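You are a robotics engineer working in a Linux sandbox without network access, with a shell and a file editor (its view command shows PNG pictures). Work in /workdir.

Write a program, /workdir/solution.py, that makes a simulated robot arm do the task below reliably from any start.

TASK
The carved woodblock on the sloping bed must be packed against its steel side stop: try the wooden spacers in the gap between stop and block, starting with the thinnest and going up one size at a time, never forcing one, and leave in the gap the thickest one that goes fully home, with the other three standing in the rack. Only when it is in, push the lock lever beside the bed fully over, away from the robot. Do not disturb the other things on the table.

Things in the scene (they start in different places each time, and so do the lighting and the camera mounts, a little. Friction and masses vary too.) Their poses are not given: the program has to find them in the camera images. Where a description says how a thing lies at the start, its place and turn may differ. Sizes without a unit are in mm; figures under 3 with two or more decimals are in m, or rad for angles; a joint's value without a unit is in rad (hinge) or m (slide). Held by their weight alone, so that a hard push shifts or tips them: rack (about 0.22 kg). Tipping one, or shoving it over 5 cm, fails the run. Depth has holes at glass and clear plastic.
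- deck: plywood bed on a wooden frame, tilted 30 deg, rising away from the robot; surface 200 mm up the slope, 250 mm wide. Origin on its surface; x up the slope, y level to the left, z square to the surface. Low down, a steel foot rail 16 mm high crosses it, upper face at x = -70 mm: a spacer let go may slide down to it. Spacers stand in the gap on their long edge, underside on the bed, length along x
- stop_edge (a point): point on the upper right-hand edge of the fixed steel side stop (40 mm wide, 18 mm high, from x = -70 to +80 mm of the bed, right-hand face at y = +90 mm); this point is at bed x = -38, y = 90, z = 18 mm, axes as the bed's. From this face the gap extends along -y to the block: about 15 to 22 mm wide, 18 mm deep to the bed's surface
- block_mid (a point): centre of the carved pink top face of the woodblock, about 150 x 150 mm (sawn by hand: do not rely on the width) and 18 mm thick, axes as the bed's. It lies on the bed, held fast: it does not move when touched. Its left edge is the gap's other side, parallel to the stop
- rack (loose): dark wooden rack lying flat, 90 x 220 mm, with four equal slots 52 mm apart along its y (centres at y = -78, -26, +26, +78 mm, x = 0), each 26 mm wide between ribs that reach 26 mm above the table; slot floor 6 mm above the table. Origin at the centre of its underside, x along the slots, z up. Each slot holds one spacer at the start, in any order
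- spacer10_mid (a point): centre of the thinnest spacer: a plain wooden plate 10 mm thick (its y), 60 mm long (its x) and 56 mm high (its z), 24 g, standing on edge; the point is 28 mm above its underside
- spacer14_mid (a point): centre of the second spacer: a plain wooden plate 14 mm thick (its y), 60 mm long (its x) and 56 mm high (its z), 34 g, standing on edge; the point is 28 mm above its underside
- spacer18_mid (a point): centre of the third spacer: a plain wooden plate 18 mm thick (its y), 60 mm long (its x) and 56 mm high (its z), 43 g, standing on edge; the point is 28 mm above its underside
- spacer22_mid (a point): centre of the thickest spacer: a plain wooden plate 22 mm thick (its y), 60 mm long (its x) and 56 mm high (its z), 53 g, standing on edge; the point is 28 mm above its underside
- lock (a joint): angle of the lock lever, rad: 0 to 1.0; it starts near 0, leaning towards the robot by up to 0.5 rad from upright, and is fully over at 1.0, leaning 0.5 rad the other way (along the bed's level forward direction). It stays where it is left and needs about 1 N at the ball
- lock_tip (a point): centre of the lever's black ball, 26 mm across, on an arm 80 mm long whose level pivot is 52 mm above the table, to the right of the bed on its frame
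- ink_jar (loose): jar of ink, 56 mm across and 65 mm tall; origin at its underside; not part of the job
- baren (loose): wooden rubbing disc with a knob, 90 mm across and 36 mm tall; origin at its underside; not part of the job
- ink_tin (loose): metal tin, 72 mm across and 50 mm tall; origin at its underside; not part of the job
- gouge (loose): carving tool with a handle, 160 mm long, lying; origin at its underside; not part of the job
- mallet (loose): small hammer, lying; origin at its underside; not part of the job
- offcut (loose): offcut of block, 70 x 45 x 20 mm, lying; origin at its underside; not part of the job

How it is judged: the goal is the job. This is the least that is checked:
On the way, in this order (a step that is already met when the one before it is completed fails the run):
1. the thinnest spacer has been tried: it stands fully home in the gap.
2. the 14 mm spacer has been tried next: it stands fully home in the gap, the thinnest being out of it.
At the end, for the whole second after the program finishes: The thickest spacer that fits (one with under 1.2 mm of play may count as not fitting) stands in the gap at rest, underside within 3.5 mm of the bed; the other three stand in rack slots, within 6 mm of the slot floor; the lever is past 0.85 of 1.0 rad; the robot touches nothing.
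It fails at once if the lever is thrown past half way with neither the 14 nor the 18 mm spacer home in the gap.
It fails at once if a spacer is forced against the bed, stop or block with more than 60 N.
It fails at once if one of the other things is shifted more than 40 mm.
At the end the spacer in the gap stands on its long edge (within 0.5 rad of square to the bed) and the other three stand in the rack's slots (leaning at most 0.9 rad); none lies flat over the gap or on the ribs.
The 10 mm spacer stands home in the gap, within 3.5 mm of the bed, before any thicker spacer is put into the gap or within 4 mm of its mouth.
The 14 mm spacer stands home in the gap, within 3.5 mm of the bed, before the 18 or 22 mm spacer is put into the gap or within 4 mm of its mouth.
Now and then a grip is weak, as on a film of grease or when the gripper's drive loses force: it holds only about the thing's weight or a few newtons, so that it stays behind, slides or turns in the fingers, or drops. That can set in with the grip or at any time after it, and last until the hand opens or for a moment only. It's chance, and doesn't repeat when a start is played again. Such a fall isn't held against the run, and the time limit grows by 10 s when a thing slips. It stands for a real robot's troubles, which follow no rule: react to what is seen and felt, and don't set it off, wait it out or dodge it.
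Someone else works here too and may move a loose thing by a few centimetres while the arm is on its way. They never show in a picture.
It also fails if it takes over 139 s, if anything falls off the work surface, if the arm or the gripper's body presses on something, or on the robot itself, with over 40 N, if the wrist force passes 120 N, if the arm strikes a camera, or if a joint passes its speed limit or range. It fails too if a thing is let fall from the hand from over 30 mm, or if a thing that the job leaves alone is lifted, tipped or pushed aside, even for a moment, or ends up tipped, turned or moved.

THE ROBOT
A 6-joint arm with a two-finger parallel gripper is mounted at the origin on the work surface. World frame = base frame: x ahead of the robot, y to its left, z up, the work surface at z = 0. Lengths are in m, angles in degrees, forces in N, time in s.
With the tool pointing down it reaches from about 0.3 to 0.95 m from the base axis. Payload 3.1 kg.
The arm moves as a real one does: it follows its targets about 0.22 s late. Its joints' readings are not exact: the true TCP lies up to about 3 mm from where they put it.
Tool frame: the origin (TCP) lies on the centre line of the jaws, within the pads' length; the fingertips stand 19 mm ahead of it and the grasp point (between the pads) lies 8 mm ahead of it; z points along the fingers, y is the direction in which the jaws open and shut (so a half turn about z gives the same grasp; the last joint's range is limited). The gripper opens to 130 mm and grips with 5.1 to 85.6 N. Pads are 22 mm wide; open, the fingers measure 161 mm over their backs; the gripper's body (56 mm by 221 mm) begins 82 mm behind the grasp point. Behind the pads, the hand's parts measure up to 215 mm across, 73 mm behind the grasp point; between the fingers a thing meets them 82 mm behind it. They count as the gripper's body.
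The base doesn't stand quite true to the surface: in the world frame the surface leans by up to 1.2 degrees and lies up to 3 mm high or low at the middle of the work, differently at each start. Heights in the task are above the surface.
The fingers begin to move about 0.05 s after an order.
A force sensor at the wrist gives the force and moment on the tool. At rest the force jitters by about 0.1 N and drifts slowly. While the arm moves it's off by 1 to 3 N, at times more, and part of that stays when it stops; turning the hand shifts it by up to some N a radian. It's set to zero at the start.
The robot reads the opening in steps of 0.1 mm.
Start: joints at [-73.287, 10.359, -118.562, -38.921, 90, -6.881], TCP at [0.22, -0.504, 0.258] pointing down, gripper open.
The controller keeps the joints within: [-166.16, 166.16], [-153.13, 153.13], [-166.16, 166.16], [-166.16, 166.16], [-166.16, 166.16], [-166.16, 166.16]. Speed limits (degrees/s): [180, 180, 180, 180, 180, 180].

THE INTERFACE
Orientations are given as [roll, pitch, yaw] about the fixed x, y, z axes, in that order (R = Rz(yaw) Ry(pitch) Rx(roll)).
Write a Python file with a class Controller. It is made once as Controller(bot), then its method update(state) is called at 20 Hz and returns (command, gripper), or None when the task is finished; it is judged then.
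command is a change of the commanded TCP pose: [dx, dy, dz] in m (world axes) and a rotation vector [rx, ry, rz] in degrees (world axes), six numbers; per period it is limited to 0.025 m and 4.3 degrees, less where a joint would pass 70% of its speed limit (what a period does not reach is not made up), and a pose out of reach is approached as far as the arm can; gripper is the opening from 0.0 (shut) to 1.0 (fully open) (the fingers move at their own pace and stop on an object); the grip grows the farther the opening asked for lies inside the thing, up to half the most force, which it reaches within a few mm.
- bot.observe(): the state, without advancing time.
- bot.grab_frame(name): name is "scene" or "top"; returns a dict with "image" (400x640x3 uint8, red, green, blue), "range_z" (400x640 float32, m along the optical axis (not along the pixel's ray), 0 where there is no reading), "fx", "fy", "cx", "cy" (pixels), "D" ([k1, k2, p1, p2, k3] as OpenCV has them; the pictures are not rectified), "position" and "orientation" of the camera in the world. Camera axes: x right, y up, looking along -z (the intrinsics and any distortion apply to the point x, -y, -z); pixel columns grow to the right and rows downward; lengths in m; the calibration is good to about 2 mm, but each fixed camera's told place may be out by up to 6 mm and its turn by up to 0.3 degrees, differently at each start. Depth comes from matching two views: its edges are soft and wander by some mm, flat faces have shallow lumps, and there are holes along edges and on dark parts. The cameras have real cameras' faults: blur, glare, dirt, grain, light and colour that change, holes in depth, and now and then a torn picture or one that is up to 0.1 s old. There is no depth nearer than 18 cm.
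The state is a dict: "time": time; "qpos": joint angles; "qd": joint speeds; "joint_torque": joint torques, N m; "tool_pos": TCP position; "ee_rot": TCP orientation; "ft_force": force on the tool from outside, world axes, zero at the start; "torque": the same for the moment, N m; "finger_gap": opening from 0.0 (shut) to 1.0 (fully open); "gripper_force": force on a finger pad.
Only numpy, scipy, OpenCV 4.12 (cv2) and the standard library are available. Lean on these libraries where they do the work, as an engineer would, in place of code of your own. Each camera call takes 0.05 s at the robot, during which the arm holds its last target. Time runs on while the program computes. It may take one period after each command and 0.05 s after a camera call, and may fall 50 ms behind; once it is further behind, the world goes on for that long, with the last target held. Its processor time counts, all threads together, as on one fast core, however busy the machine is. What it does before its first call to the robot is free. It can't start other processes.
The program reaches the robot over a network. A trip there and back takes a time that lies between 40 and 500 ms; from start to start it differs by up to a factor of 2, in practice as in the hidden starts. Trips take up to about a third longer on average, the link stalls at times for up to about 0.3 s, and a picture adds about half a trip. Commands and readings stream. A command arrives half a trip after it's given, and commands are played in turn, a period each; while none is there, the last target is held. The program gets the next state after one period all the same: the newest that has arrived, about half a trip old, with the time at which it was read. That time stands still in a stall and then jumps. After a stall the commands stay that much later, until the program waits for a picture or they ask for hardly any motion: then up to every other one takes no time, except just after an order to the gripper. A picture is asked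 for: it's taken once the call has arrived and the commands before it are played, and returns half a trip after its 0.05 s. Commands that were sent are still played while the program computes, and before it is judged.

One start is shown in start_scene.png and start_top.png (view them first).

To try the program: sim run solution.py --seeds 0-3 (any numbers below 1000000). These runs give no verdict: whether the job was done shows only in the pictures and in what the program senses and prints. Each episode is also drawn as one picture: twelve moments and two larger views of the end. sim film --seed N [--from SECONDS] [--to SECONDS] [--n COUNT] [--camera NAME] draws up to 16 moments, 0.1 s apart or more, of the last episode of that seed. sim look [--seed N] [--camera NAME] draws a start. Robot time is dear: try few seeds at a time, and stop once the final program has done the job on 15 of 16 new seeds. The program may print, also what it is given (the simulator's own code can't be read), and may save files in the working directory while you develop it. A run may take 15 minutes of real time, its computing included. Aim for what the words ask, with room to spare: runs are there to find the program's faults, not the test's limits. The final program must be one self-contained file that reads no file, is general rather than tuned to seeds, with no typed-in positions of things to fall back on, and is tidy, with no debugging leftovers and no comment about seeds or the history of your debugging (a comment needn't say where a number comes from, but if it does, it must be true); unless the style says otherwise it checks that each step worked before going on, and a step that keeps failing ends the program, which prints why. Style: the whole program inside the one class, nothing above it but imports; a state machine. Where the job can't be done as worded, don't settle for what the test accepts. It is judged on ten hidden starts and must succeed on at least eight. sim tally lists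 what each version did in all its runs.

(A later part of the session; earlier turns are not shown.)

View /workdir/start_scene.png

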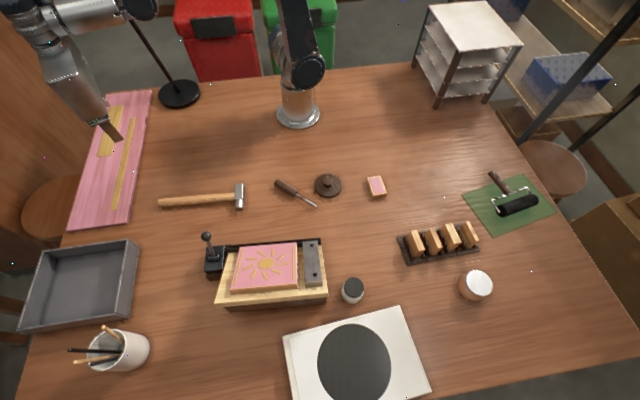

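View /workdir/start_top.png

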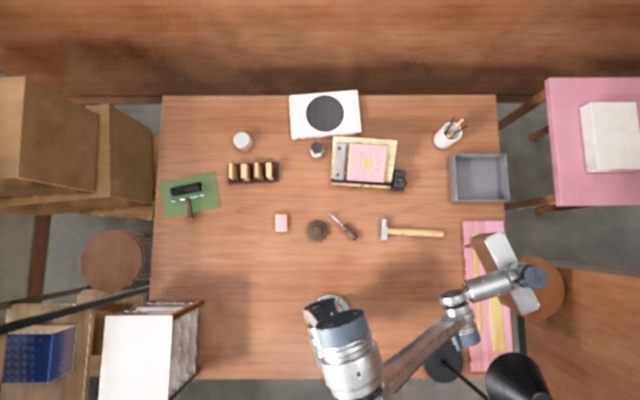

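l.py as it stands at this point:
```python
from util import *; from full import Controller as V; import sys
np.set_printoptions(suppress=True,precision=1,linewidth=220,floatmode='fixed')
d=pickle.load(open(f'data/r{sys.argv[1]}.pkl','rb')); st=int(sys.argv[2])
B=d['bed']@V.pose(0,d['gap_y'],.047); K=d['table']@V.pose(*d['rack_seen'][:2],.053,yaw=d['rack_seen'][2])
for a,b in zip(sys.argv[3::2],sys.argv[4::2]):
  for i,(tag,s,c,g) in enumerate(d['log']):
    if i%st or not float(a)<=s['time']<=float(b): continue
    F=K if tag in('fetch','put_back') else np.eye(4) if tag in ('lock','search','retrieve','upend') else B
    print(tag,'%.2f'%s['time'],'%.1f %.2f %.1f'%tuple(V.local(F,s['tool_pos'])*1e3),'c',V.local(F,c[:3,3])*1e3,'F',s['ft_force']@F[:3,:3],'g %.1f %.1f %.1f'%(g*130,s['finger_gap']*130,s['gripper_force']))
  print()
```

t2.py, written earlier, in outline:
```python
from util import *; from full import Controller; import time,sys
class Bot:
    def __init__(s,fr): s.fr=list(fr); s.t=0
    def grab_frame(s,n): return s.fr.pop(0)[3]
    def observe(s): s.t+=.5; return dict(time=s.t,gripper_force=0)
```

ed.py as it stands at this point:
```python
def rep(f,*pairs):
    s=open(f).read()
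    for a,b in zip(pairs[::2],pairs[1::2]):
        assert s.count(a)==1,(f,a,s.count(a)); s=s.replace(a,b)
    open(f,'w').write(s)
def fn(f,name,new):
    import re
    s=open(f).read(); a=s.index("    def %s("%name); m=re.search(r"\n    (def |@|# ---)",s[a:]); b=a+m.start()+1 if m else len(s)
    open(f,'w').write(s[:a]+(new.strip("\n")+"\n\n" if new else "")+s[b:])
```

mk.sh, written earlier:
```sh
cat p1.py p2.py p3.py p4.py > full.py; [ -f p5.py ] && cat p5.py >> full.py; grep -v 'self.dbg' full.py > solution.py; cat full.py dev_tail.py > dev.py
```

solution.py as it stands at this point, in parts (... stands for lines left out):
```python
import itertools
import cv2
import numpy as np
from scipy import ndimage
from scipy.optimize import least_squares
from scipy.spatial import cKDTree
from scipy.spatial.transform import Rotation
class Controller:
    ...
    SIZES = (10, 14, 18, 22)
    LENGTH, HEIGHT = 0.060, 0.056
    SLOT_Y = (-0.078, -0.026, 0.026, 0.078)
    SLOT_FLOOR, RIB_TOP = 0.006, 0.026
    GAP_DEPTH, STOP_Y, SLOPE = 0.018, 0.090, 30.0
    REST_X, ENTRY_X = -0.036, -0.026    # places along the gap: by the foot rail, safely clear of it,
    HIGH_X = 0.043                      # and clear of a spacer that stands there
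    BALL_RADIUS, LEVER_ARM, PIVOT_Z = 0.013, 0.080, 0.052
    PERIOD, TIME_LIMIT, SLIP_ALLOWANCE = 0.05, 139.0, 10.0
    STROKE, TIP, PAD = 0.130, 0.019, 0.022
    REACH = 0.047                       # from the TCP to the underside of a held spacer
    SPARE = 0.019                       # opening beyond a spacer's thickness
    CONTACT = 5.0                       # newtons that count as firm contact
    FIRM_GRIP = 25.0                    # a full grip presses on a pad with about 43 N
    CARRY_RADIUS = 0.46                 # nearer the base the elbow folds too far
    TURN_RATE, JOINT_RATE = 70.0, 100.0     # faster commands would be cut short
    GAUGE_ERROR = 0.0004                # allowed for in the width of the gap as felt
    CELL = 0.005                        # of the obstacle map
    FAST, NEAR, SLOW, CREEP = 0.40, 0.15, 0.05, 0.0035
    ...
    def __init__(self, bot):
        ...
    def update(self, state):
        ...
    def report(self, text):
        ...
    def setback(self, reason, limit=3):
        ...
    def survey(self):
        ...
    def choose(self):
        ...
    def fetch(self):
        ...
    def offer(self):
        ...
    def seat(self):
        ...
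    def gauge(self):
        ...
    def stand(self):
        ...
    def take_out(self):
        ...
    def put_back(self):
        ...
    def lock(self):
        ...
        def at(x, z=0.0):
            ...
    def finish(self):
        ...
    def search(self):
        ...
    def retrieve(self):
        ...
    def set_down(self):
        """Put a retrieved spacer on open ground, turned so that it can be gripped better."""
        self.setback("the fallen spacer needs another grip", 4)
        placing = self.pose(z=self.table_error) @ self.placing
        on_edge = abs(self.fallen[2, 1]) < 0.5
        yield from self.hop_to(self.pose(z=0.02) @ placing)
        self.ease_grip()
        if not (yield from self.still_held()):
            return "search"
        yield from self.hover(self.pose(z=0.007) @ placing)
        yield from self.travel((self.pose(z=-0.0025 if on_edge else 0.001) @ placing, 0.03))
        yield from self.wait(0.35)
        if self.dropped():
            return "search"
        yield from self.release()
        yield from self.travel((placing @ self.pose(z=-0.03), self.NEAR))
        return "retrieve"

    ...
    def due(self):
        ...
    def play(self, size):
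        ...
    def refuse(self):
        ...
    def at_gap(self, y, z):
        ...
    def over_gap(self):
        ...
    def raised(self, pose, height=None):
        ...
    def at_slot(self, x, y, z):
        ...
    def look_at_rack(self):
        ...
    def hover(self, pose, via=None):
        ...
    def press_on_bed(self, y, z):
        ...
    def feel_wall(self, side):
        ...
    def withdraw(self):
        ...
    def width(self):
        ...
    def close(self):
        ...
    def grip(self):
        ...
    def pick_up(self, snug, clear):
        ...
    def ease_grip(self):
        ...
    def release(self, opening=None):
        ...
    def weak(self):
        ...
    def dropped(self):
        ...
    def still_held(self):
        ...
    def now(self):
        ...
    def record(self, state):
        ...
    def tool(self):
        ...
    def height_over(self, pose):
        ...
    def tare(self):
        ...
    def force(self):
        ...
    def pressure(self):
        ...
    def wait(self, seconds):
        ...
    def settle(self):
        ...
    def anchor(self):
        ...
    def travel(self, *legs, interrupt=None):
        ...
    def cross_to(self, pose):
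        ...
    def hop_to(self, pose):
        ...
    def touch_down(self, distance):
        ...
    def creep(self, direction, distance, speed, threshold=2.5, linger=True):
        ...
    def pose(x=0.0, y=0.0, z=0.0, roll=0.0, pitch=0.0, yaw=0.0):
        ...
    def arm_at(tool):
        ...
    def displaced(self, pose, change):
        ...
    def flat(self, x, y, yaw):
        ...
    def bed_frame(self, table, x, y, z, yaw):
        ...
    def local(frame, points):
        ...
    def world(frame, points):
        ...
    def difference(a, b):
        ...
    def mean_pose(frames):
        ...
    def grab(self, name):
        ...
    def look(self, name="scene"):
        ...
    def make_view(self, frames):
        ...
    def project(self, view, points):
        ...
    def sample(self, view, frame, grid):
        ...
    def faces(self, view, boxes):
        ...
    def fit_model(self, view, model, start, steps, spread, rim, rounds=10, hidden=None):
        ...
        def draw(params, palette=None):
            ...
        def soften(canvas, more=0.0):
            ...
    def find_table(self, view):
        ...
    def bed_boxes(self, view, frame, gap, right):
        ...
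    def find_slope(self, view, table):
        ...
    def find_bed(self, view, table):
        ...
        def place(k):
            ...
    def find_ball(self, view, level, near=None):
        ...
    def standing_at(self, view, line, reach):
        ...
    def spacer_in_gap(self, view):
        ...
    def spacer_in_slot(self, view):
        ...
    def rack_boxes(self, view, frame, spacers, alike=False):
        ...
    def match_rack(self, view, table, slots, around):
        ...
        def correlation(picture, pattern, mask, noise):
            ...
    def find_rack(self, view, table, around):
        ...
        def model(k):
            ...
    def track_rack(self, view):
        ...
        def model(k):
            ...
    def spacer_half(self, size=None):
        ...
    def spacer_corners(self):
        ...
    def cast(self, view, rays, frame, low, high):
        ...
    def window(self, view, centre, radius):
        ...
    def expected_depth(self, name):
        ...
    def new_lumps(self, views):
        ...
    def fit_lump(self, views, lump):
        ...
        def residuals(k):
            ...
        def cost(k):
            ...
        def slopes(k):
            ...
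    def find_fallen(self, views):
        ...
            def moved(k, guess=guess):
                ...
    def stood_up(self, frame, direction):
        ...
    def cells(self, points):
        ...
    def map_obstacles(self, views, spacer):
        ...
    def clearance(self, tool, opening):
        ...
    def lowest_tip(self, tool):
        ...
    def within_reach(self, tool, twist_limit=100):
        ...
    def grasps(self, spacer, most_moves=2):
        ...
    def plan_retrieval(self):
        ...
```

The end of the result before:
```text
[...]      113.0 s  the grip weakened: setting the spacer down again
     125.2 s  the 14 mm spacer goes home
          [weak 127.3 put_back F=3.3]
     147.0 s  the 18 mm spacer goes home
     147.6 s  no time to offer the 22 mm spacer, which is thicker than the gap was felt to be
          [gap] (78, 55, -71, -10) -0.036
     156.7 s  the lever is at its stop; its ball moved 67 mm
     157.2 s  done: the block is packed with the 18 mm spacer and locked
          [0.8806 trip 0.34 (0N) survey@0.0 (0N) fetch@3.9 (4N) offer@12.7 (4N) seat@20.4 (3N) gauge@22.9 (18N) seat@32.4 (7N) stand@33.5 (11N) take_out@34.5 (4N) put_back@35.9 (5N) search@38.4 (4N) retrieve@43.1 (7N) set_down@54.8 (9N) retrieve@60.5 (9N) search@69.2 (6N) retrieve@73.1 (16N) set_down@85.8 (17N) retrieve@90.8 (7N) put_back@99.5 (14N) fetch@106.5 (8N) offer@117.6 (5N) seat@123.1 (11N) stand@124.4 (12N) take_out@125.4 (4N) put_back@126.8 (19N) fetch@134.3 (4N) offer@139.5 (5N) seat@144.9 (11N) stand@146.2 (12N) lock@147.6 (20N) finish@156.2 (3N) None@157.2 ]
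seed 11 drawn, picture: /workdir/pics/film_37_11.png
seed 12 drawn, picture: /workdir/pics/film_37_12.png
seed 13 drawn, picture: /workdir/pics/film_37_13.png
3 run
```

```bash
cd /workdir; python3 l.py 8806 4 57.5 60.5 88 90.8; python3 - <<'E'
from t2 import *
o=[]
for t,p in (('8361',(.544,-.132,0)),('8435',(.611,-.032,.03))):
    d=pickle.load(open(f'data/r{t}.pkl','rb'))
    o.append(np.hstack([cv2.resize(cv2.getRectSubPix(f[3]['image'],(120,80),tuple(proj(f[3],p))),None,fx=5,fy=5,interpolation=cv2.INTER_CUBIC) for f in d['frames'][-2:]]))
save('a.png',np.vstack(o))
E
```

View /workdir/a.png

```text
set_down 57.60 -4.5 379.74 -82.4 c [ -6.3 379.5 -85.1] F [ 4.8 -2.9 -6.6] g 59.7 60.1 18.7
set_down 57.79 -6.2 379.95 -84.5 c [ -6.3 379.5 -85.1] F [ 5.0 -2.7 -6.3] g 59.7 60.1 18.7
set_down 57.99 -6.6 379.98 -84.8 c [ -6.3 379.5 -85.1] F [ 5.0 -2.9 -6.1] g 59.7 60.1 18.7
set_down 58.19 -6.7 379.99 -84.9 c [ -6.3 379.5 -85.1] F [ 5.1 -2.7 -6.1] g 59.7 60.1 18.7
set_down 58.40 -6.6 379.75 -85.0 c [ -6.3 379.5 -85.1] F [ 5.0 -2.8 -6.1] g 59.7 60.1 18.7
set_down 58.60 -6.6 379.60 -85.1 c [ -6.3 379.5 -85.1] F [ 4.9 -2.7 -6.1] g 59.7 60.1 18.7
set_down 58.80 -6.5 379.59 -85.1 c [ -6.3 379.5 -85.1] F [ 4.8 -2.7 -6.0] g 59.7 60.1 18.7
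set_down 59.00 -6.5 379.58 -85.1 c [ -8.3 379.5 -88.6] F [ 4.9 -2.6 -6.0] g 59.7 60.1 18.7
set_down 59.20 -6.5 379.58 -85.1 c [-10.8 379.5 -93.0] F [ 4.9 -2.8 -6.1] g 59.7 60.1 18.7
set_down 59.40 -6.9 379.49 -85.5 c [-11.0 379.5 -93.4] F [ 4.7 -2.8 -6.1] g 59.7 60.1 18.7
set_down 59.60 -8.5 379.46 -88.8 c [-11.0 379.5 -93.4] F [ 5.0 -2.2 -6.1] g 59.7 60.1 18.7
set_down 59.80 -10.4 379.48 -92.3 c [-11.0 379.5 -93.4] F [ 5.1 -3.2 -6.6] g 79.1 60.1 18.7
set_down 59.99 -10.7 379.51 -93.2 c [-11.0 379.5 -93.4] F [ 5.2 -2.8 -6.1] g 79.1 60.1 18.7
set_down 60.20 -10.7 379.53 -93.3 c [ -7.8 376.5 -91.4] F [ 5.1 -2.9 -5.7] g 79.1 77.6 0.0
set_down 60.40 -10.8 379.51 -93.3 c [  6.9 362.7 -82.3] F [ 5.3 -2.8 -6.0] g 79.1 79.1 0.0

set_down 88.05 5.4 441.79 -24.8 c [-22.8 443.1 -74.0] F [-1.4  1.8 -0.1] g 58.9 58.8 42.8
set_down 88.25 -8.0 443.01 -48.3 c [-24.4 443.1 -76.8] F [-2.8  1.9 -1.1] g 58.9 58.8 42.8
set_down 88.45 -15.2 443.93 -62.9 c [-24.4 443.1 -76.8] F [-1.4  2.0 -1.7] g 58.9 58.8 42.8
set_down 88.65 -21.6 443.44 -72.7 c [-24.4 443.1 -76.8] F [-1.8  2.3 -1.7] g 58.9 59.3 19.5
set_down 88.85 -23.8 443.31 -76.1 c [-24.4 443.1 -76.8] F [-1.7  1.5 -1.1] g 58.9 59.3 19.4
set_down 89.05 -24.2 443.27 -76.6 c [-24.7 443.1 -77.2] F [-2.1  1.6 -1.3] g 58.9 59.3 19.4
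set_down 89.24 -24.4 443.20 -76.7 c [-27.1 443.1 -81.5] F [-2.1  1.6 -1.1] g 58.9 59.3 19.4
set_down 89.45 -24.4 443.17 -76.8 c [-29.1 443.1 -85.1] F [-2.1  1.6 -1.2] g 58.9 59.3 19.4
set_down 89.65 -24.9 443.23 -77.8 c [-29.1 443.1 -85.1] F [-2.0  1.7 -1.0] g 58.9 59.3 19.4
set_down 89.85 -25.6 443.20 -80.8 c [-29.1 443.1 -85.1] F [0.7 1.3 7.2] g 78.3 59.3 19.4
set_down 90.05 -24.3 443.18 -81.8 c [-29.1 443.1 -85.1] F [ 3.2  0.7 14.6] g 78.3 59.3 19.4
set_down 90.25 -24.1 443.30 -81.9 c [-29.1 443.1 -85.1] F [ 3.5  0.0 16.6] g 78.3 59.3 19.5
set_down 90.45 -28.9 443.36 -84.9 c [-28.1 447.9 -76.8] F [-1.7  2.0 -0.8] g 78.3 77.7 0.0
set_down 90.65 -29.4 443.13 -85.2 c [-26.1 458.1 -58.9] F [-2.0  2.2 -1.0] g 78.3 78.3 0.0
```

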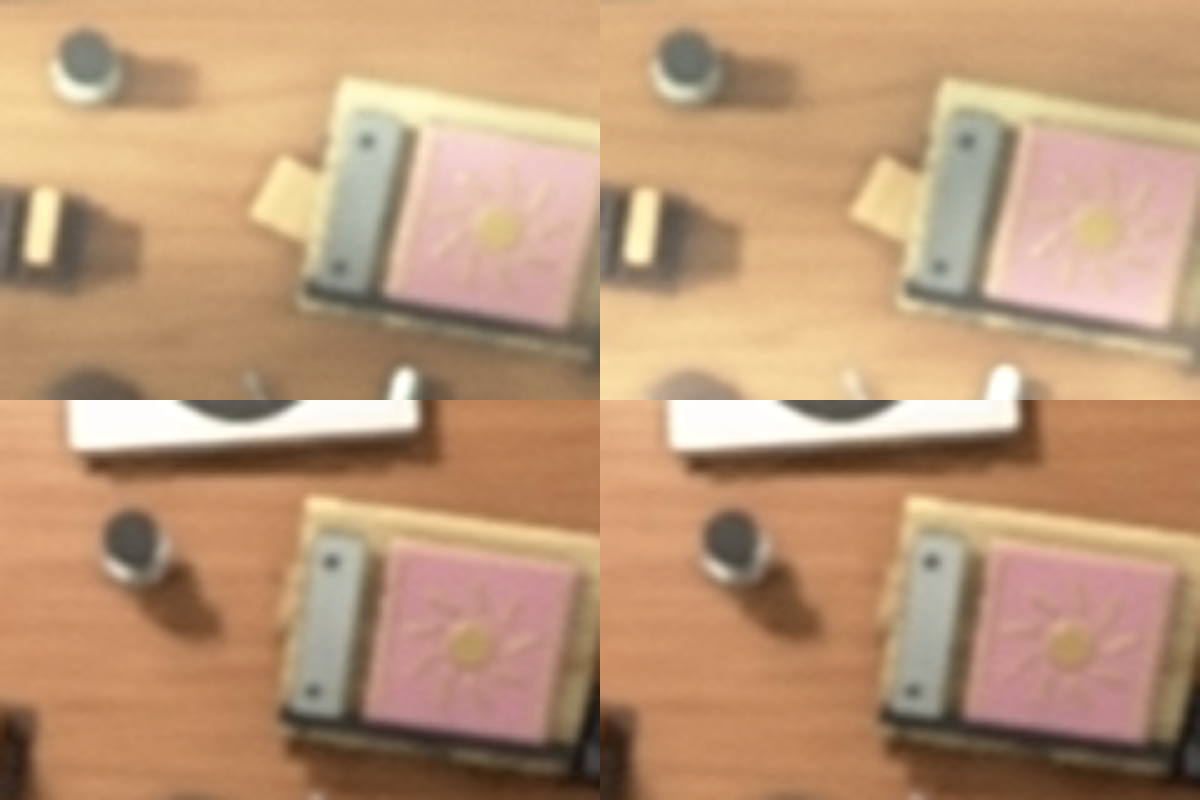

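```bash
cd /workdir; python3 - <<'E'
from ed import *
rep('p2.py',"""        on_edge = abs(self.fallen[2, 1]) < 0.5
""","","""        yield from self.hover(self.pose(z=0.007) @ placing)
        yield from self.travel((self.pose(z=-0.0025 if on_edge else 0.001) @ placing, 0.03))
        yield from self.wait(0.35)
        if self.dropped():
            return "search"
        yield from self.release()
        yield from self.travel((placing @ self.pose(z=-0.03), self.NEAR))
        return "retrieve\"""","""        yield from self.hover(self.pose(z=0.006) @ placing)
        landed = yield from self.creep(np.array([0, 0, -1.0]), 0.02, 0.004, 1.5)
        yield from self.travel((self.raised(self.target, self.now["tool_pos"][2]), self.SLOW))
        yield from self.release()
        yield from self.travel((placing @ self.pose(z=-0.03), self.NEAR))
        return "retrieve" if landed else "search\"""")
E
sh mk.sh; awk 'length>120{print FILENAME": "FNR}' solution.py; wc -l solution.py; sed -n 1,440p solution.py
```

```bash
cd /workdir; sleep 2; sed -n 440,800p solution.py
```

```text
solution.py: 1308
solution.py: 1359
1487 solution.py
import itertools

import cv2
import numpy as np
from scipy import ndimage
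from scipy.optimize import least_squares
from scipy.spatial import cKDTree
from scipy.spatial.transform import Rotation


class Controller:
    """Packs the woodblock with the thickest spacer that fits, then throws the lock lever.

    A state machine: each state is a generator method that yields once per control period
    and returns the name of the next state.

        survey -> choose
        choose -> fetch | offer | put_back | take_out | lock
        offer -> seat -> gauge (first time only) -> stand -> take_out | choose
        lock -> finish
        any state that loses its spacer -> search -> retrieve <-> set_down

    The cameras find things to a few millimetres; the gap is then measured by touch. Readings
    arrive late, so contacts are made either slowly or by a move that ends just past the
    surface. Lengths are in metres and angles in degrees; spacers go by their thickness in mm.
    """

    SIZES = (10, 14, 18, 22)
    LENGTH, HEIGHT = 0.060, 0.056
    SLOT_Y = (-0.078, -0.026, 0.026, 0.078)
    SLOT_FLOOR, RIB_TOP = 0.006, 0.026
    GAP_DEPTH, STOP_Y, SLOPE = 0.018, 0.090, 30.0
    REST_X, ENTRY_X = -0.036, -0.026    # places along the gap: by the foot rail, safely clear of it,
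    HIGH_X = 0.043                      # and clear of a spacer that stands there
    BALL_RADIUS, LEVER_ARM, PIVOT_Z = 0.013, 0.080, 0.052

    PERIOD, TIME_LIMIT, SLIP_ALLOWANCE = 0.05, 139.0, 10.0
    STROKE, TIP, PAD = 0.130, 0.019, 0.022
    REACH = 0.047                       # from the TCP to the underside of a held spacer
    SPARE = 0.019                       # opening beyond a spacer's thickness
    CONTACT = 5.0                       # newtons that count as firm contact
    FIRM_GRIP = 25.0                    # a full grip presses on a pad with about 43 N
    CARRY_RADIUS = 0.46                 # nearer the base the elbow folds too far
    TURN_RATE, JOINT_RATE = 70.0, 100.0     # faster commands would be cut short
    GAUGE_ERROR = 0.0004                # allowed for in the width of the gap as felt
    CELL = 0.005                        # of the obstacle map
    FAST, NEAR, SLOW, CREEP = 0.40, 0.15, 0.05, 0.0035

    # ------------------------------------------------------------------ state machine

    def __init__(self, bot):
        cv2.setNumThreads(1)
        self.bot = bot
        self.states = {state.__name__: state for state in (
            self.survey, self.choose, self.fetch, self.offer, self.seat, self.gauge, self.stand,
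            self.take_out, self.put_back, self.search, self.retrieve, self.set_down,
            self.lock, self.finish)}
        self.state = "survey"
        self.steps = self.survey()
        self.failures = {}
        self.deadline = self.TIME_LIMIT

        self.readings = []              # the latest distinct robot states
        self.target = None              # commanded TCP pose
        self.sent = None                # the same, as of the previous period
        self.opening = self.STROKE
        self.bias = np.zeros(3)
        self.trip = 0.5
        self.anchored = False

        self.park = None                # start pose, which hides nothing from the cameras
        self.first_views = {}
        self.tables = {}                # work surface in each camera's own calibration
        self.table = None               # carries the scene camera's table coordinates to the arm
        self.bed_seen = None            # x, y, z, yaw in the scene camera's table coordinates
        self.rack_seen = None           # x, y, yaw, likewise
        self.first_rack = None
        self.bed = None                 # frame of the bed for the arm
        self.ball = None                # lever ball at the start, in the bed's level frame
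        self.gap_y = None               # middle of the gap, in the bed's frame
        self.gap = None                 # its width, once felt
        self.height_known = False

        self.slots = {}                 # size -> its slot
        self.racked = {}                # size -> (x, y) offset in the slot, while it is there
        self.size = None                # the spacer being worked on
        self.held = False
        self.held_width = 0.0
        self.lost_at = None             # where the TCP was when the fingers came up empty
        self.fallen = None              # pose of a fallen spacer
        self.ground = None              # obstacle map around it
        self.placing = None             # tool pose at which to set it down
        self.table_felt = False
        self.table_error = 0.0          # height of the table as felt, over that seen
        self.squeezed = False           # the full grip force has been reached
        self.sound = True               # the grip has not weakened since it was taken
        self.from_rack = False          # held just as it stood in the rack, so REACH is exact
        self.station = self.REST_X
        self.seated = False
        self.in_gap = None              # the spacer left standing in the gap
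        self.best = None                # thickest that has gone home
        self.refused = None             # thinnest that has not

    def update(self, state):
        self.record(state)
        if self.target is None:
            self.target = self.park = self.tool()
        self.sent = self.target
        while self.state is not None:
            try:
                next(self.steps)
            except StopIteration as end:
                self.state = end.value
                if self.state is not None:
                    self.steps = self.states[self.state]()
            except RuntimeError as reason:
                print(f"Giving up in state '{self.state}': {reason}")
                self.state = None
            else:
                shift, turn = self.difference(self.sent, self.target)
                return [*shift, *turn], self.opening / self.STROKE
        return None

    def report(self, text):
        print(f"{self.now['time']:6.1f} s  {text}")

    def setback(self, reason, limit=3):
        """Count a failed step; one that keeps failing ends the program."""
        self.failures[reason] = self.failures.get(reason, 0) + 1
        if self.failures[reason] > limit:
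            raise RuntimeError(f"{reason} ({limit + 1} times)")
        self.report(reason)

    # ------------------------------------------------------------------ states

    def survey(self):
        """Find the table, bed, lever, rack and the order of the spacers with both cameras."""
        frames, times = {"scene": [], "top": []}, []
        for name in ("scene", "top", "scene", "top", "scene"):
            frames[name].append(self.grab(name))
            times.append(self.now["time"])
        self.trip = (np.median(np.diff(times)) - self.PERIOD) / 1.5

        beds, racks, balls = [], [], []
        for name in frames:
            view = self.first_views[name] = self.make_view(frames[name])
            table = self.tables[name] = self.find_table(view)
            bed = self.find_bed(view, table)
            rack = self.find_rack(view, table, racks[0][0] if racks else None)
            if bed is None or rack is None:
                self.setback(f"the {name} camera does not show the {'bed' if bed is None else 'rack'}")
                return "survey"
            beds.append(bed)
            racks.append(rack)
            balls.append(self.find_ball(view, table @ self.pose(*bed[:2], yaw=bed[3])))
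        balls = [ball for ball in balls if ball is not None]
        if not balls or np.linalg.norm(beds[0][:3] - beds[1][:3]) > 0.03:
            self.setback("the cameras disagree about the bed" if balls else "the lever is not to be seen")
            return "survey"

        self.ball = np.mean(balls, 0)
        self.bed_seen = beds[0][:4]
        self.bed = self.mean_pose([self.bed_frame(t, *b[:4]) for t, b in zip(self.tables.values(), beds)])
        self.gap_y = self.STOP_Y - np.mean(beds, 0)[4] / 2
        self.rack_seen, spacers = racks[0]
        self.first_rack = self.rack_seen
        rack = self.mean_pose([t @ self.flat(*r[0]) for t, r in zip(self.tables.values(), racks)])
        self.table = rack @ np.linalg.inv(self.flat(*self.rack_seen))
        self.tables["top"] = self.tables["top"] @ self.pose(*(beds[1][:2] - beds[0][:2] + racks[1][0][:2]
                                                              - racks[0][0][:2]) / 2)
        # At the middle of the work the table is nearer to zero height than the cameras can tell.
        middle = np.append((self.bed_seen[:2] + self.rack_seen[:2]) / 2, 0)
        correction = self.pose(z=-0.6 * self.world(self.table, middle)[2])
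        self.table, self.bed = correction @ self.table, correction @ self.bed
        for size, slot in zip(self.SIZES, np.argsort(spacers[:, 1] + racks[1][1][:, 1])):
            self.slots[size] = slot
            self.racked[size] = (spacers[slot, 0], 0.0)
        self.report(f"spacers from right to left: {sorted(self.slots, key=self.slots.get)}")
        yield
        return "choose"

    def choose(self):
        """Go up one size at a time until one is refused; the last that went home is the packing."""
        yield from ()
        due, packed = self.due(), self.in_gap is not None and self.in_gap == self.best
        if due is not None and packed and self.deadline - self.now["time"] < (32 if self.held else 42):
            self.report(f"no time to offer the {due} mm spacer, which is thicker than the gap was felt to be")
            self.refused, due = due, None
        if self.held:
            return "offer" if self.size == due and (packed or self.in_gap is None) else "put_back"
        if self.in_gap is not None and not packed:
            self.size = self.in_gap
            return "take_out"
        if due is None:
            return "lock"
        self.size = due
        return "fetch"

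    def fetch(self):
        """Take a spacer out of the rack."""
        self.opening = self.size / 1000 + self.SPARE
        view = yield from self.look_at_rack()
        x, y = self.racked[self.size]
        seen = self.spacer_in_slot(view)
        if seen is None or abs(seen - x) > 0.012:
            x = self.spacer_in_slot(self.look())
            if x is None:
                return "search"
        between = self.HEIGHT + self.TIP - self.REACH - 0.004
        yield from self.travel((self.at_slot(x, y, between + 0.02), self.NEAR),
                               (self.at_slot(x, y, between), self.SLOW))
        yield from self.settle()
        if self.pressure() > self.CONTACT:
            yield from self.travel((self.at_slot(x, y, 0.07), self.NEAR))
            self.setback("the fingers landed on something in the rack")
            return "fetch"
        yield from self.travel((self.at_slot(x, y, 0), 0.1))
        yield from self.wait(0.35)
        found = yield from self.pick_up(0.025, self.at_slot(x, y, 0.09))
        if found != self.size:
            yield from self.release()
            yield from self.travel((self.at_slot(x, y, 0.07), self.NEAR))
            if found not in self.racked:
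                self.setback("no firm grip on a spacer in the rack")
                return "search"
            self.setback("the spacer in the fingers is not the size that was seen")
            for record in (self.slots, self.racked):
                record[found], record[self.size] = record[self.size], record[found]
            return "fetch"
        del self.racked[self.size]
        self.from_rack = True
        return "choose"

    def offer(self):
        """Carry the spacer to the gap and find out, pressing lightly, whether it enters."""
        self.station = self.HIGH_X if self.in_gap else self.ENTRY_X
        mouth = self.GAP_DEPTH
        yield from self.cross_to(self.over_gap())
        if self.dropped():
            return "search"
        self.ease_grip()
        yield from self.hover(self.at_gap(0, mouth + 0.006), via=self.at_gap(0, mouth + 0.02))

        if self.gap is None:
            offsets = (0, -0.004, 0.004, -0.008, 0.008, -0.012, 0.012)
        elif self.play(self.size) > self.GAUGE_ERROR:
            offsets = (0, 0.0007, -0.0007, 0.0015, -0.0015)
        else:
            offsets = (0,)
        for y in offsets:
            if y:
                yield from self.travel((self.at_gap(y, mouth + 0.003), self.SLOW))
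                yield from self.wait(0.2)
            blocked = yield from self.press_on_bed(y, mouth)
            if not (yield from self.still_held()):
                return "search"
            if self.weak() and (self.gap is None or 0 < self.play(self.size) < 0.001):
                self.setback("the grip is too weak to feel the gap")
                yield from self.withdraw()
                return "put_back"
            if not blocked and (self.gap is None or self.play(self.size) > -self.GAUGE_ERROR or self.from_rack):
                self.gap_y += y
                return "seat"
            yield from self.travel((self.at_gap(y, mouth + 0.003), self.SLOW))
        yield from self.withdraw()
        return self.refuse()

    def seat(self):
        """Lower the spacer until it is felt to stand on the bed."""
        start = self.now["time"]
        if self.station == self.ENTRY_X:
            self.station = self.REST_X
        self.seated = yield from self.press_on_bed(0, 0)
        if not (yield from self.still_held()):
            return "search"
        rubbing = max(((r["ft_force"] - self.bias) @ self.bed[:3, 2] for r in self.readings
                       if r["time"] > start and self.local(self.bed, r["tool_pos"])[2] > self.REACH + 0.003),
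                      default=0)
        tight = self.gap is not None and self.play(self.size) < 2 * self.GAUGE_ERROR
        if tight and (rubbing > 1.5 * self.CONTACT or not self.seated):
            yield from self.withdraw()
            return self.refuse()
        if self.in_gap is not None:
            self.best, self.gap = self.size, self.size / 1000 + 2 * self.GAUGE_ERROR
            self.report(f"the {self.size} mm spacer goes home after all")
            yield from self.withdraw()
            return "put_back"
        return "gauge" if self.gap is None and self.seated else "stand"

    def gauge(self):
        """Touch the block once and the stop at two places: the gap's width, middle and direction."""
        self.opening, self.sound = 0.0, not self.weak()
        lift, half = 0.003, self.size / 2000
        touches, y = [], 0.0
        for station, side in ((self.ENTRY_X, -1), (self.ENTRY_X, 1), (self.HIGH_X, 1), (self.REST_X, 0)):
            if side and not self.sound:
                continue
            clear = self.at_gap(y, lift)
            self.station = station
            yield from self.travel((clear, 0.04), (self.at_gap(y, lift), 0.12))
            touch = (yield from self.feel_wall(side)) if side else None
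            if touch is not None:
                touches.append(touch)
                y = touch[1] - self.gap_y - side * 0.0025
        if self.dropped():
            return "search"
        if not self.sound:
            self.seated = False
            return "stand"
        if len(touches) == 3:
            block, low, high = touches
            gap = low[1] - block[1] + 2 * half
            skew = np.degrees(np.arctan2(high[1] - low[1], high[0] - low[0]))
        if len(touches) < 3 or not 0.0135 < gap < 0.024 or abs(skew) > 1.5:
            self.setback("the sides of the gap could not be felt", 2)
            yield from self.withdraw()
            return "put_back"

        error = low[1] + half - self.STOP_Y
        self.table[:3, 3] += error * self.bed[:3, 1]
        self.bed = self.bed @ self.pose(low[0], low[1] + half, yaw=skew) @ self.pose(-low[0], -self.STOP_Y)
        self.gap, self.gap_y = gap, self.STOP_Y - gap / 2
        self.report(f"the gap is {gap * 1000:.1f} mm wide, {error * 1000:+.1f} mm and {skew:+.2f} deg "
                    "from where it was seen")
        self.ease_grip()
        yield from self.travel((self.at_gap(0, lift), self.SLOW))
        return "seat"

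    def stand(self):
        """Let the spacer stand by itself; it stays if there is no room for the next size."""
        yield from self.travel((self.at_gap(0, self.height_over(self.at_gap(0, 0))), self.SLOW))
        yield from self.release()
        yield from self.travel((self.at_gap(0, 0), self.SLOW))
        if not self.seated:
            self.setback("the spacer gave way in the fingers: taking hold again", 4)
            if (yield from self.grip()) != self.size:
                return "search"
            yield from self.travel((self.at_gap(0, 0.005), self.SLOW))
            self.ease_grip()
            return "seat"
        self.best = self.size
        self.report(f"the {self.size} mm spacer goes home")
        if self.due() == self.size:
            self.in_gap = self.size
            yield from self.travel((self.at_gap(0, 0.03), self.NEAR), (self.over_gap(), self.NEAR))
            return "choose"
        yield from self.wait(0.15)
        return "take_out"

    def take_out(self):
        """Take a spacer that stands in the gap out again."""
        if self.size == self.in_gap:
            self.in_gap, self.station = None, self.REST_X
        if np.linalg.norm(self.difference(self.target, self.at_gap(0, 0))[0]) > 0.005:
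            self.opening = self.size / 1000 + self.SPARE + 0.02
            yield from self.cross_to(self.over_gap())
            yield from self.travel((self.at_gap(0, 0.035), 0.1), (self.at_gap(0, 0), 0.08))
            yield from self.wait(0.35)
        if (yield from self.pick_up(self.GAP_DEPTH + 0.012, self.over_gap())) != self.size:
            self.setback("no firm grip on the spacer in the gap")
            return "search"
        return "choose"

    def put_back(self):
        """Stand the spacer in its slot."""
        yield from self.look_at_rack()
        if self.dropped():
            return "search"
        ribs = self.RIB_TOP - self.SLOT_FLOOR
        yield from self.travel((self.at_slot(0, 0, 0.08), self.NEAR))
        self.ease_grip()
        step = max(0.002, (26 - self.size) / 2000)
        for y in step * np.array([0, 1, -1, 2, -2]):
            yield from self.travel((self.at_slot(0, y, ribs + 0.006), self.NEAR),
                                   (self.at_slot(0, y, ribs - 0.002), 0.03))
            yield from self.settle()
            if self.pressure() < self.CONTACT:
                break
            yield from self.travel((self.at_slot(0, y, ribs + 0.006), self.SLOW))
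        else:
            self.opening = 0.0
            yield from self.travel((self.at_slot(0, 0, 0.09), self.NEAR))
            self.setback("the spacer does not enter its slot", 2)
            return "put_back"
        yield from self.travel((self.at_slot(0, y, 0.003), self.SLOW), (self.at_slot(0, y, -0.0007), 0.02))
        yield from self.settle()
        if not (yield from self.still_held()):
            return "search"
        felt = self.pressure() > 1.5 or (yield from self.creep(self.target[:3, 2], 0.005, self.CREEP))
        height = self.height_over(self.at_slot(0, y, 0))
        yield from self.travel((self.at_slot(0, y, height), self.SLOW))
        yield from self.release()
        yield from self.travel((self.at_slot(0, y, 0.055), self.NEAR))
        if not felt or height > 0.005:
            self.lost_at = self.target[:3, 3]
            return "search"
        self.racked[self.size] = (0.0, 0.0)
        return "choose"

    def lock(self):
        """Check that the packing is in, then push the lever's ball until its stop is felt."""
        level = self.bed @ self.pose(pitch=self.SLOPE) @ self.pose(z=-self.bed_seen[2])
        height = self.PIVOT_Z + self.LEVER_ARM * np.cos(0.5) - 0.009 + self.TIP
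        touch = self.ball[0] - self.BALL_RADIUS - self.PAD / 2
        throw = 2 * self.LEVER_ARM * np.sin(0.5)

        def at(x, z=0.0):
            return level @ self.pose(touch + x, self.ball[1], height + z, roll=180)

        self.opening = 0.008
        yield from self.cross_to(at(-0.02, 0.06))
        if not any(self.spacer_in_gap(self.look()) is not None for _ in range(3)):
            self.setback("the packing is not seen home in the gap", 2)
            self.size, self.in_gap = self.in_gap, None
            return "search"
        yield from self.hover(at(-0.02))
        yield from self.travel((at(throw - 0.018), 0.07))
        stopped = yield from self.creep(level[:3, 0], 0.032, 0.0055, 3.5)
        x = self.local(at(0), self.now["tool_pos"])[0]
        yield from self.travel((at(x - 0.02), 0.1), (at(x - 0.03, 0.04), self.NEAR), (at(-0.02, 0.07), 0.25))
        yield from self.wait(0.2)
        seen_level = self.tables["scene"] @ self.pose(*self.bed_seen[:2], yaw=self.bed_seen[3])
        for _ in range(3):
            ball = self.find_ball(self.look(), seen_level, self.ball + (throw / 2, 0, 0))
            if stopped and ball is not None and ball[0] - self.ball[0] > 0.7 * throw:
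                self.report(f"the lever is at its stop; its ball moved {(ball[0] - self.ball[0]) * 1000:.0f} mm")
                return "finish"
        self.setback("the lever did not go fully over", 2)
        return "lock"

    def finish(self):
        yield from self.settle()
        self.report(f"done: the block is packed with the {self.in_gap} mm spacer and locked")

    def search(self):
        """Find a spacer that has left the fingers: in its slot, in the gap or wherever it fell."""
        if self.dropped():
            self.deadline = self.TIME_LIMIT + self.SLIP_ALLOWANCE
        self.setback(f"the {self.size} mm spacer has to be looked for", 4)
        self.held = False
```

```text
        self.held = False
        self.racked.pop(self.size, None)
        if (abs(self.local(self.at_gap(0, 0), self.target[:3, 3])) < (0.03, 0.015, 0.04)).all():
            yield from self.travel((self.at_gap(0, 0.035), self.NEAR), (self.over_gap(), self.NEAR))
        else:
            yield from self.travel((self.raised(self.target, 0.14), 0.25))

        if self.lost_at is not None:
            near_rack = np.linalg.norm(self.local(self.at_slot(0, 0, 0), self.lost_at)[:2]) < 0.08
            if near_rack:
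                yield from self.cross_to(self.at_slot(-0.045, 0, 0.07))
            yield from self.wait(0.2)
            view, self.lost_at = self.look(), None
            x = self.spacer_in_slot(view) if near_rack else None
            if x is not None:
                self.racked[self.size] = (x, 0.0)
                return "choose" if abs(x) < 0.012 else "fetch"
            x = self.spacer_in_gap(view) if self.in_gap is None else None
            if x is not None:
                self.station = x
                return "take_out"

        yield from self.travel((self.raised(self.target), 0.25))
        yield from self.cross_to(self.park)
        yield from self.wait(0.2)
        views = {name: self.make_view([self.grab(name), self.grab(name)]) for name in self.tables}
        self.track_rack(views["scene"])
        seen = self.find_fallen(views)
        if seen is None:
            return "search"
        in_slot = self.local(self.flat(*self.rack_seen), seen[:3, 3]) - (0, self.SLOT_Y[self.slots[self.size]], 0.03)
        done_with = self.size != self.due()
        if done_with and (abs(in_slot) < (0.015, 0.013, 0.008)).all() and abs(seen[2, 2]) > 0.75:
            self.racked[self.size] = tuple(in_slot[:2])
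            return "choose"
        self.ground = self.map_obstacles(views, seen)
        self.fallen = self.table @ seen
        return "retrieve"

    def retrieve(self):
        """Take hold of a fallen spacer: by its faces if it stands on its long edge, else as it allows."""
        plan = self.plan_retrieval()
        if plan is None:
            self.setback("the fallen spacer lies where the fingers cannot get at it", 1)
            return "search"
        grasp, span, self.placing = plan
        tip_height = self.lowest_tip(np.linalg.inv(self.table) @ grasp)
        top = self.local(self.table, self.world(self.fallen, self.spacer_corners()))[:, 2].max()
        grasp = self.pose(z=self.table_error) @ grasp
        self.opening = span + self.SPARE
        approach = grasp @ self.pose(z=-0.035)
        yield from self.hop_to(approach)

        sink = grasp[:3, 2] if self.placing is None else np.array([0, 0, -1.0])
        above = np.clip(top + 0.003 - tip_height, 0.008, 0.035)
        feel_table = not self.table_felt and tip_height < 0.006
        yield from self.hover(self.pose(*-above * sink) @ grasp)
        blocked = yield from self.creep(sink, above - 0.003 * feel_table, 0.01, linger=not feel_table)
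        if feel_table and not blocked and (yield from self.creep(sink, 0.012, 0.004, 1.5)):
            error = self.now["tool_pos"][2] - grasp[2, 3] + tip_height
            self.table_felt, self.table_error = True, error
            grasp = self.pose(z=error) @ grasp
            yield from self.travel((grasp, self.SLOW))
            yield from self.wait(0.3)
        width = None if blocked else (yield from self.close())
        if width is not None and abs(width - span) < 0.002:
            yield from self.travel((self.pose(*-0.035 * sink) @ grasp, 0.1))
            if self.placing is not None:
                self.fallen = self.placing @ np.linalg.inv(plan[0]) @ self.fallen
                return "set_down"
            yield from self.travel((self.raised(self.target), 0.25))
            return "choose"

        yield from self.release(span + self.SPARE)
        yield from self.travel((approach, 0.1))
        if width is not None and abs(width + span - self.LENGTH - self.HEIGHT) < 0.002:
            self.setback("the spacer's long and short edges were mixed up")
            self.fallen = self.fallen @ self.pose(pitch=90)
            return "retrieve"
        self.setback("no firm grip on the fallen spacer")
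        return "search"

    def set_down(self):
        """Put a retrieved spacer on open ground, turned so that it can be gripped better."""
        self.setback("the fallen spacer needs another grip", 4)
        placing = self.pose(z=self.table_error) @ self.placing
        yield from self.hop_to(self.pose(z=0.02) @ placing)
        self.ease_grip()
        if not (yield from self.still_held()):
            return "search"
        yield from self.hover(self.pose(z=0.006) @ placing)
        landed = yield from self.creep(np.array([0, 0, -1.0]), 0.02, 0.004, 1.5)
        yield from self.travel((self.raised(self.target, self.now["tool_pos"][2]), self.SLOW))
        yield from self.release()
        yield from self.travel((placing @ self.pose(z=-0.03), self.NEAR))
        return "retrieve" if landed else "search"

    # ------------------------------------------------------------------ parts of states

    def due(self):
        """The spacer that has to go to the gap next, or None when the packing is settled.

        One that leaves no room for the next size is left in, and that size is offered beside it.
        """
        following = None if self.refused else next((s for s in self.SIZES if s > (self.best or 0)), None)
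        if self.in_gap != self.best and (following is None or self.play(following) < -self.GAUGE_ERROR):
            return self.best
        return following

    def play(self, size):
        return self.gap - size / 1000

    def refuse(self):
        """The spacer did not go in: it is too thick, unless the gap is known to have room for it."""
        if self.best is None or self.play(self.size) > 0.001:
            self.setback(f"the {self.size} mm spacer should fit but does not go in", 2)
        else:
            self.refused = self.size
            self.report(f"the {self.size} mm spacer does not go in")
        return "put_back"

    def at_gap(self, y, z):
        """Tool pose with a held spacer y off the middle of the gap and z above the bed."""
        return self.bed @ self.pose(self.station, self.gap_y + y, z + self.REACH, roll=180)

    def over_gap(self):
        """Clear of the gap, and straight above it: further back the elbow would fold too far."""
        return self.pose(z=0.035) @ self.at_gap(0, self.GAP_DEPTH + 0.012)

    def raised(self, pose, height=None):
        """The pose lifted to a height, by default one that clears everything on the table."""
        return self.pose(z=max(0, (height or self.bed[2, 3] + 0.12) - pose[2, 3])) @ pose

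    def at_slot(self, x, y, z):
        """Tool pose with the current spacer (x, y) off the middle of its slot and z above the floor."""
        y += self.SLOT_Y[self.slots[self.size]]
        return self.table @ self.flat(*self.rack_seen) @ self.pose(x, y, self.SLOT_FLOOR + z + self.REACH, roll=180)

    def look_at_rack(self):
        """Stop just short of the slot and look again, since the rack may have been moved."""
        while True:
            yield from self.cross_to(self.at_slot(-0.045, 0, 0.09 if self.held else 0.06))
            if self.dropped():
                return None
            if not self.anchored:
                yield from self.anchor()
            before = self.rack_seen
            view = self.look()
            if not self.track_rack(view):
                self.setback("the rack is not to be seen", 5)
            elif np.linalg.norm(self.rack_seen[:2] - before[:2]) > 0.008:
                self.setback("the rack has moved", 8)
            else:
                self.tare()
                return view

    def hover(self, pose, via=None):
        """Come to rest exactly at a pose just above a surface, and zero the force there."""
        yield from self.travel(*((p, 0.1) for p in (via, pose) if p is not None))
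        yield from self.settle()
        if self.pressure() > self.CONTACT and self.height_over(pose) > 0.0007:
            pose = pose @ self.pose(z=-0.005)
            yield from self.travel((pose, self.SLOW))
            yield from self.settle()
        shift, turn = self.difference(pose, self.tool())
        if np.linalg.norm(shift) > 0.0006 or np.linalg.norm(turn) > 0.25:
            yield from self.anchor()
            yield from self.travel((pose, self.SLOW))
        self.tare()

    def press_on_bed(self, y, z):
        """Lower the spacer to just below height z over the bed; True if something stops it."""
        legs = []
        if z == 0 and self.local(self.at_gap(y, 0.01), self.target[:3, 3])[2] < -0.002:
            legs = [(self.target @ self.pose(z=0.004), self.SLOW)]      # straight down past the rail's top
        if self.height_known:
            yield from self.travel(*legs, (self.at_gap(y, z + 0.002), self.SLOW),
                                   (self.at_gap(y, z - 0.0015), 0.02))
            yield from self.settle()
            if self.pressure() > self.CONTACT:
                return True
            if z > 0 and self.pressure() < 1.5 and self.gap is not None and self.play(self.size) > 0.001:
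                return False
            return (yield from self.creep(-self.bed[:3, 2], 0.002, self.CREEP))
        yield from self.travel(*legs, (self.at_gap(y, z + 0.004), self.SLOW))
        if not (yield from self.creep(-self.bed[:3, 2], 0.009 if z > 0 else 0.011, self.CREEP)):
            return False
        error = self.height_over(self.at_gap(y, z))
        if self.from_rack and abs(error) < 0.006:
            self.bed = self.bed @ self.pose(z=error)
            self.height_known = True
        return True

    def feel_wall(self, side):
        """Move sideways into a wall of the gap; returns the TCP at first touch, in the bed's frame."""
        direction = side * self.bed[:3, 1]
        if not (yield from self.creep(direction, 0.018, 0.006, 2.5)):
            return None
        give = 0.00005 * -(self.force() @ direction)
        return self.local(self.bed, self.now["tool_pos"] - give * direction)

    def withdraw(self):
        self.opening = 0.0
        yield from self.travel((self.at_gap(0, self.GAP_DEPTH + 0.008), 0.06), (self.over_gap(), 0.25))

    # ------------------------------------------------------------------ gripper

    def width(self):
        return self.now["finger_gap"] * self.STROKE

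    def close(self):
        """Shut the fingers, afresh if the grip is weak; returns the width held firmly, or None."""
        was = self.opening
        for _ in range(3):
            self.opening = 0.0
            start = self.now["time"]
            while self.now["time"] - start < 2.0:
                yield
                gaps = [r["finger_gap"] * self.STROKE for r in self.readings[-3:]]
                if gaps[-1] < was - 0.002 and np.ptp(gaps) < 0.00025:
                    break
            if self.width() < 0.004:
                break
            if self.now["gripper_force"] < self.FIRM_GRIP:
                yield from self.wait(0.2)
            if self.now["gripper_force"] > self.FIRM_GRIP:
                self.held, self.held_width, self.lost_at = True, self.width(), None
                self.squeezed, self.sound, self.from_rack = True, True, False
                return self.held_width
            self.report("the grip is weak: taking hold again")
            yield from self.release(was)
        return None

    def grip(self):
        """Grip a spacer by its faces; returns its size, or None."""
        width = yield from self.close()
        return next((size for size in self.SIZES if width and abs(width * 1000 - size) < 1.5), None)

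    def pick_up(self, snug, clear):
        """Grip, draw out by snug and go to the pose clear; returns the size, lifting only the right one.

        If the grip is felt to weaken on the way up, the spacer is set down and taken afresh.
        """
        home = self.target
        while True:
            size = yield from self.grip()
            if size != self.size:
                return size
            yield from self.travel((home @ self.pose(z=-snug), 0.08), (clear, 0.25))
            if not self.sound:
                yield from self.settle()
            if self.sound or self.dropped():
                return size
            self.setback("the grip weakened: setting the spacer down again", 5)
            yield from self.travel((home @ self.pose(z=-0.035), self.NEAR))
            self.ease_grip()
            yield from self.settle()
            if not (yield from self.still_held()):
                return size
            yield from self.travel((home, self.SLOW))
            yield from self.wait(0.35)
            yield from self.release()

    def ease_grip(self):
        """Hold lightly, so that the spacer slides in the fingers before it can be forced."""
        self.opening = self.held_width - 0.00005

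    def release(self, opening=None):
        self.opening = opening or max(self.width(), self.size / 1000) + self.SPARE
        self.held = False
        start = self.now["time"]
        while self.width() < self.opening - 0.008:
            if self.now["time"] - start > 2.0:
                self.setback("the fingers do not open fully")
                break
            yield

    def weak(self):
        return self.held and self.now["gripper_force"] < (self.FIRM_GRIP if self.squeezed else 4.5)

    def dropped(self):
        return self.held and self.lost_at is not None

    def still_held(self):
        """A light grip cannot tell an empty hand from a weak one; squeezing can."""
        if self.now["gripper_force"] < 3 and not self.dropped():
            eased, self.opening = self.opening, 0.0
            yield from self.wait(self.trip + 0.5)
            self.opening = eased
        return not self.dropped()

    # ------------------------------------------------------------------ arm

    @property
    def now(self):
        return self.readings[-1]

    def record(self, state):
        if not self.readings or state["time"] > self.now["time"]:
            self.readings = self.readings[-200:] + [state]
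        self.squeezed = self.opening == 0 and (self.squeezed or self.now["gripper_force"] > 1.4 * self.FIRM_GRIP)
        if self.weak():
            self.sound = self.from_rack = False
        if self.held and self.lost_at is None and self.width() < self.held_width - 0.005:
            self.lost_at = self.now["tool_pos"]

    def tool(self):
        return self.pose(*self.now["tool_pos"], *self.now["ee_rot"])

    def height_over(self, pose):
        """How far the TCP is short of a tool pose, along the fingers."""
        return -self.local(pose, self.now["tool_pos"])[2]

    def tare(self):
        self.bias = np.mean([r["ft_force"] for r in self.readings if r["time"] > self.now["time"] - 0.12], 0)

    def force(self):
        return self.now["ft_force"] - self.bias

    def pressure(self):
        """Force pushing back along the fingers."""
        return -(self.force() @ self.target[:3, 2])

    def wait(self, seconds):
        for _ in range(round(seconds / self.PERIOD)):
            yield

    def settle(self):
        """Wait until the arm has played its commands and rests, at the target or against something."""
        start = self.now["time"]
        while self.now["time"] - start < 2.0:
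            yield
            waited = self.now["time"] - start
            still = np.ptp([r["tool_pos"] for r in self.readings[-3:]], axis=0).max() < 0.00025
            miss = np.linalg.norm(self.now["tool_pos"] - self.target[:3, 3])
            if still and waited > self.trip + (0.1 if miss < 0.0006 else 0.35 if miss < 0.003 else 0.7):
                return

    def anchor(self):
        """Commands are relative, so tie the tracked target to the reading of the arm at rest."""
        yield from self.settle()
        yield from self.wait(0.3)
        self.target = self.sent = self.tool()
        self.anchored = True

    def travel(self, *legs, interrupt=None):
        """Move through (pose, speed) legs with rounded corners; brake early on interrupt()."""
        origin = self.target
        knots, times, joints = [np.zeros(6)], [0.0], self.arm_at(origin)[0]
        for pose, speed in legs:
            change = (np.concatenate(self.difference(origin, pose)) - knots[-1]) / 4
            for _ in range(4):
                knots.append(knots[-1] + change)
                before, joints = joints, self.arm_at(self.displaced(origin, knots[-1]))[0]
                times.append(times[-1] + max(np.linalg.norm(change[:3]) / speed,
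                                             np.linalg.norm(change[3:]) / self.TURN_RATE,
                                             abs(joints - before).max() / self.JOINT_RATE, 1e-4))
        ticks = np.linspace(0, times[-1], int(np.ceil(times[-1] / self.PERIOD)) + 1)[1:]
        path = list(np.stack([np.interp(ticks, times, column) for column in np.transpose(knots)], 1))
        stride = np.abs(np.diff([knots[0]] + path, axis=0)).max(0)
        window = [knots[0]] * int(np.clip(3 + max(stride[:3].max() * 250, stride[3:].max()), 3, 7))
```

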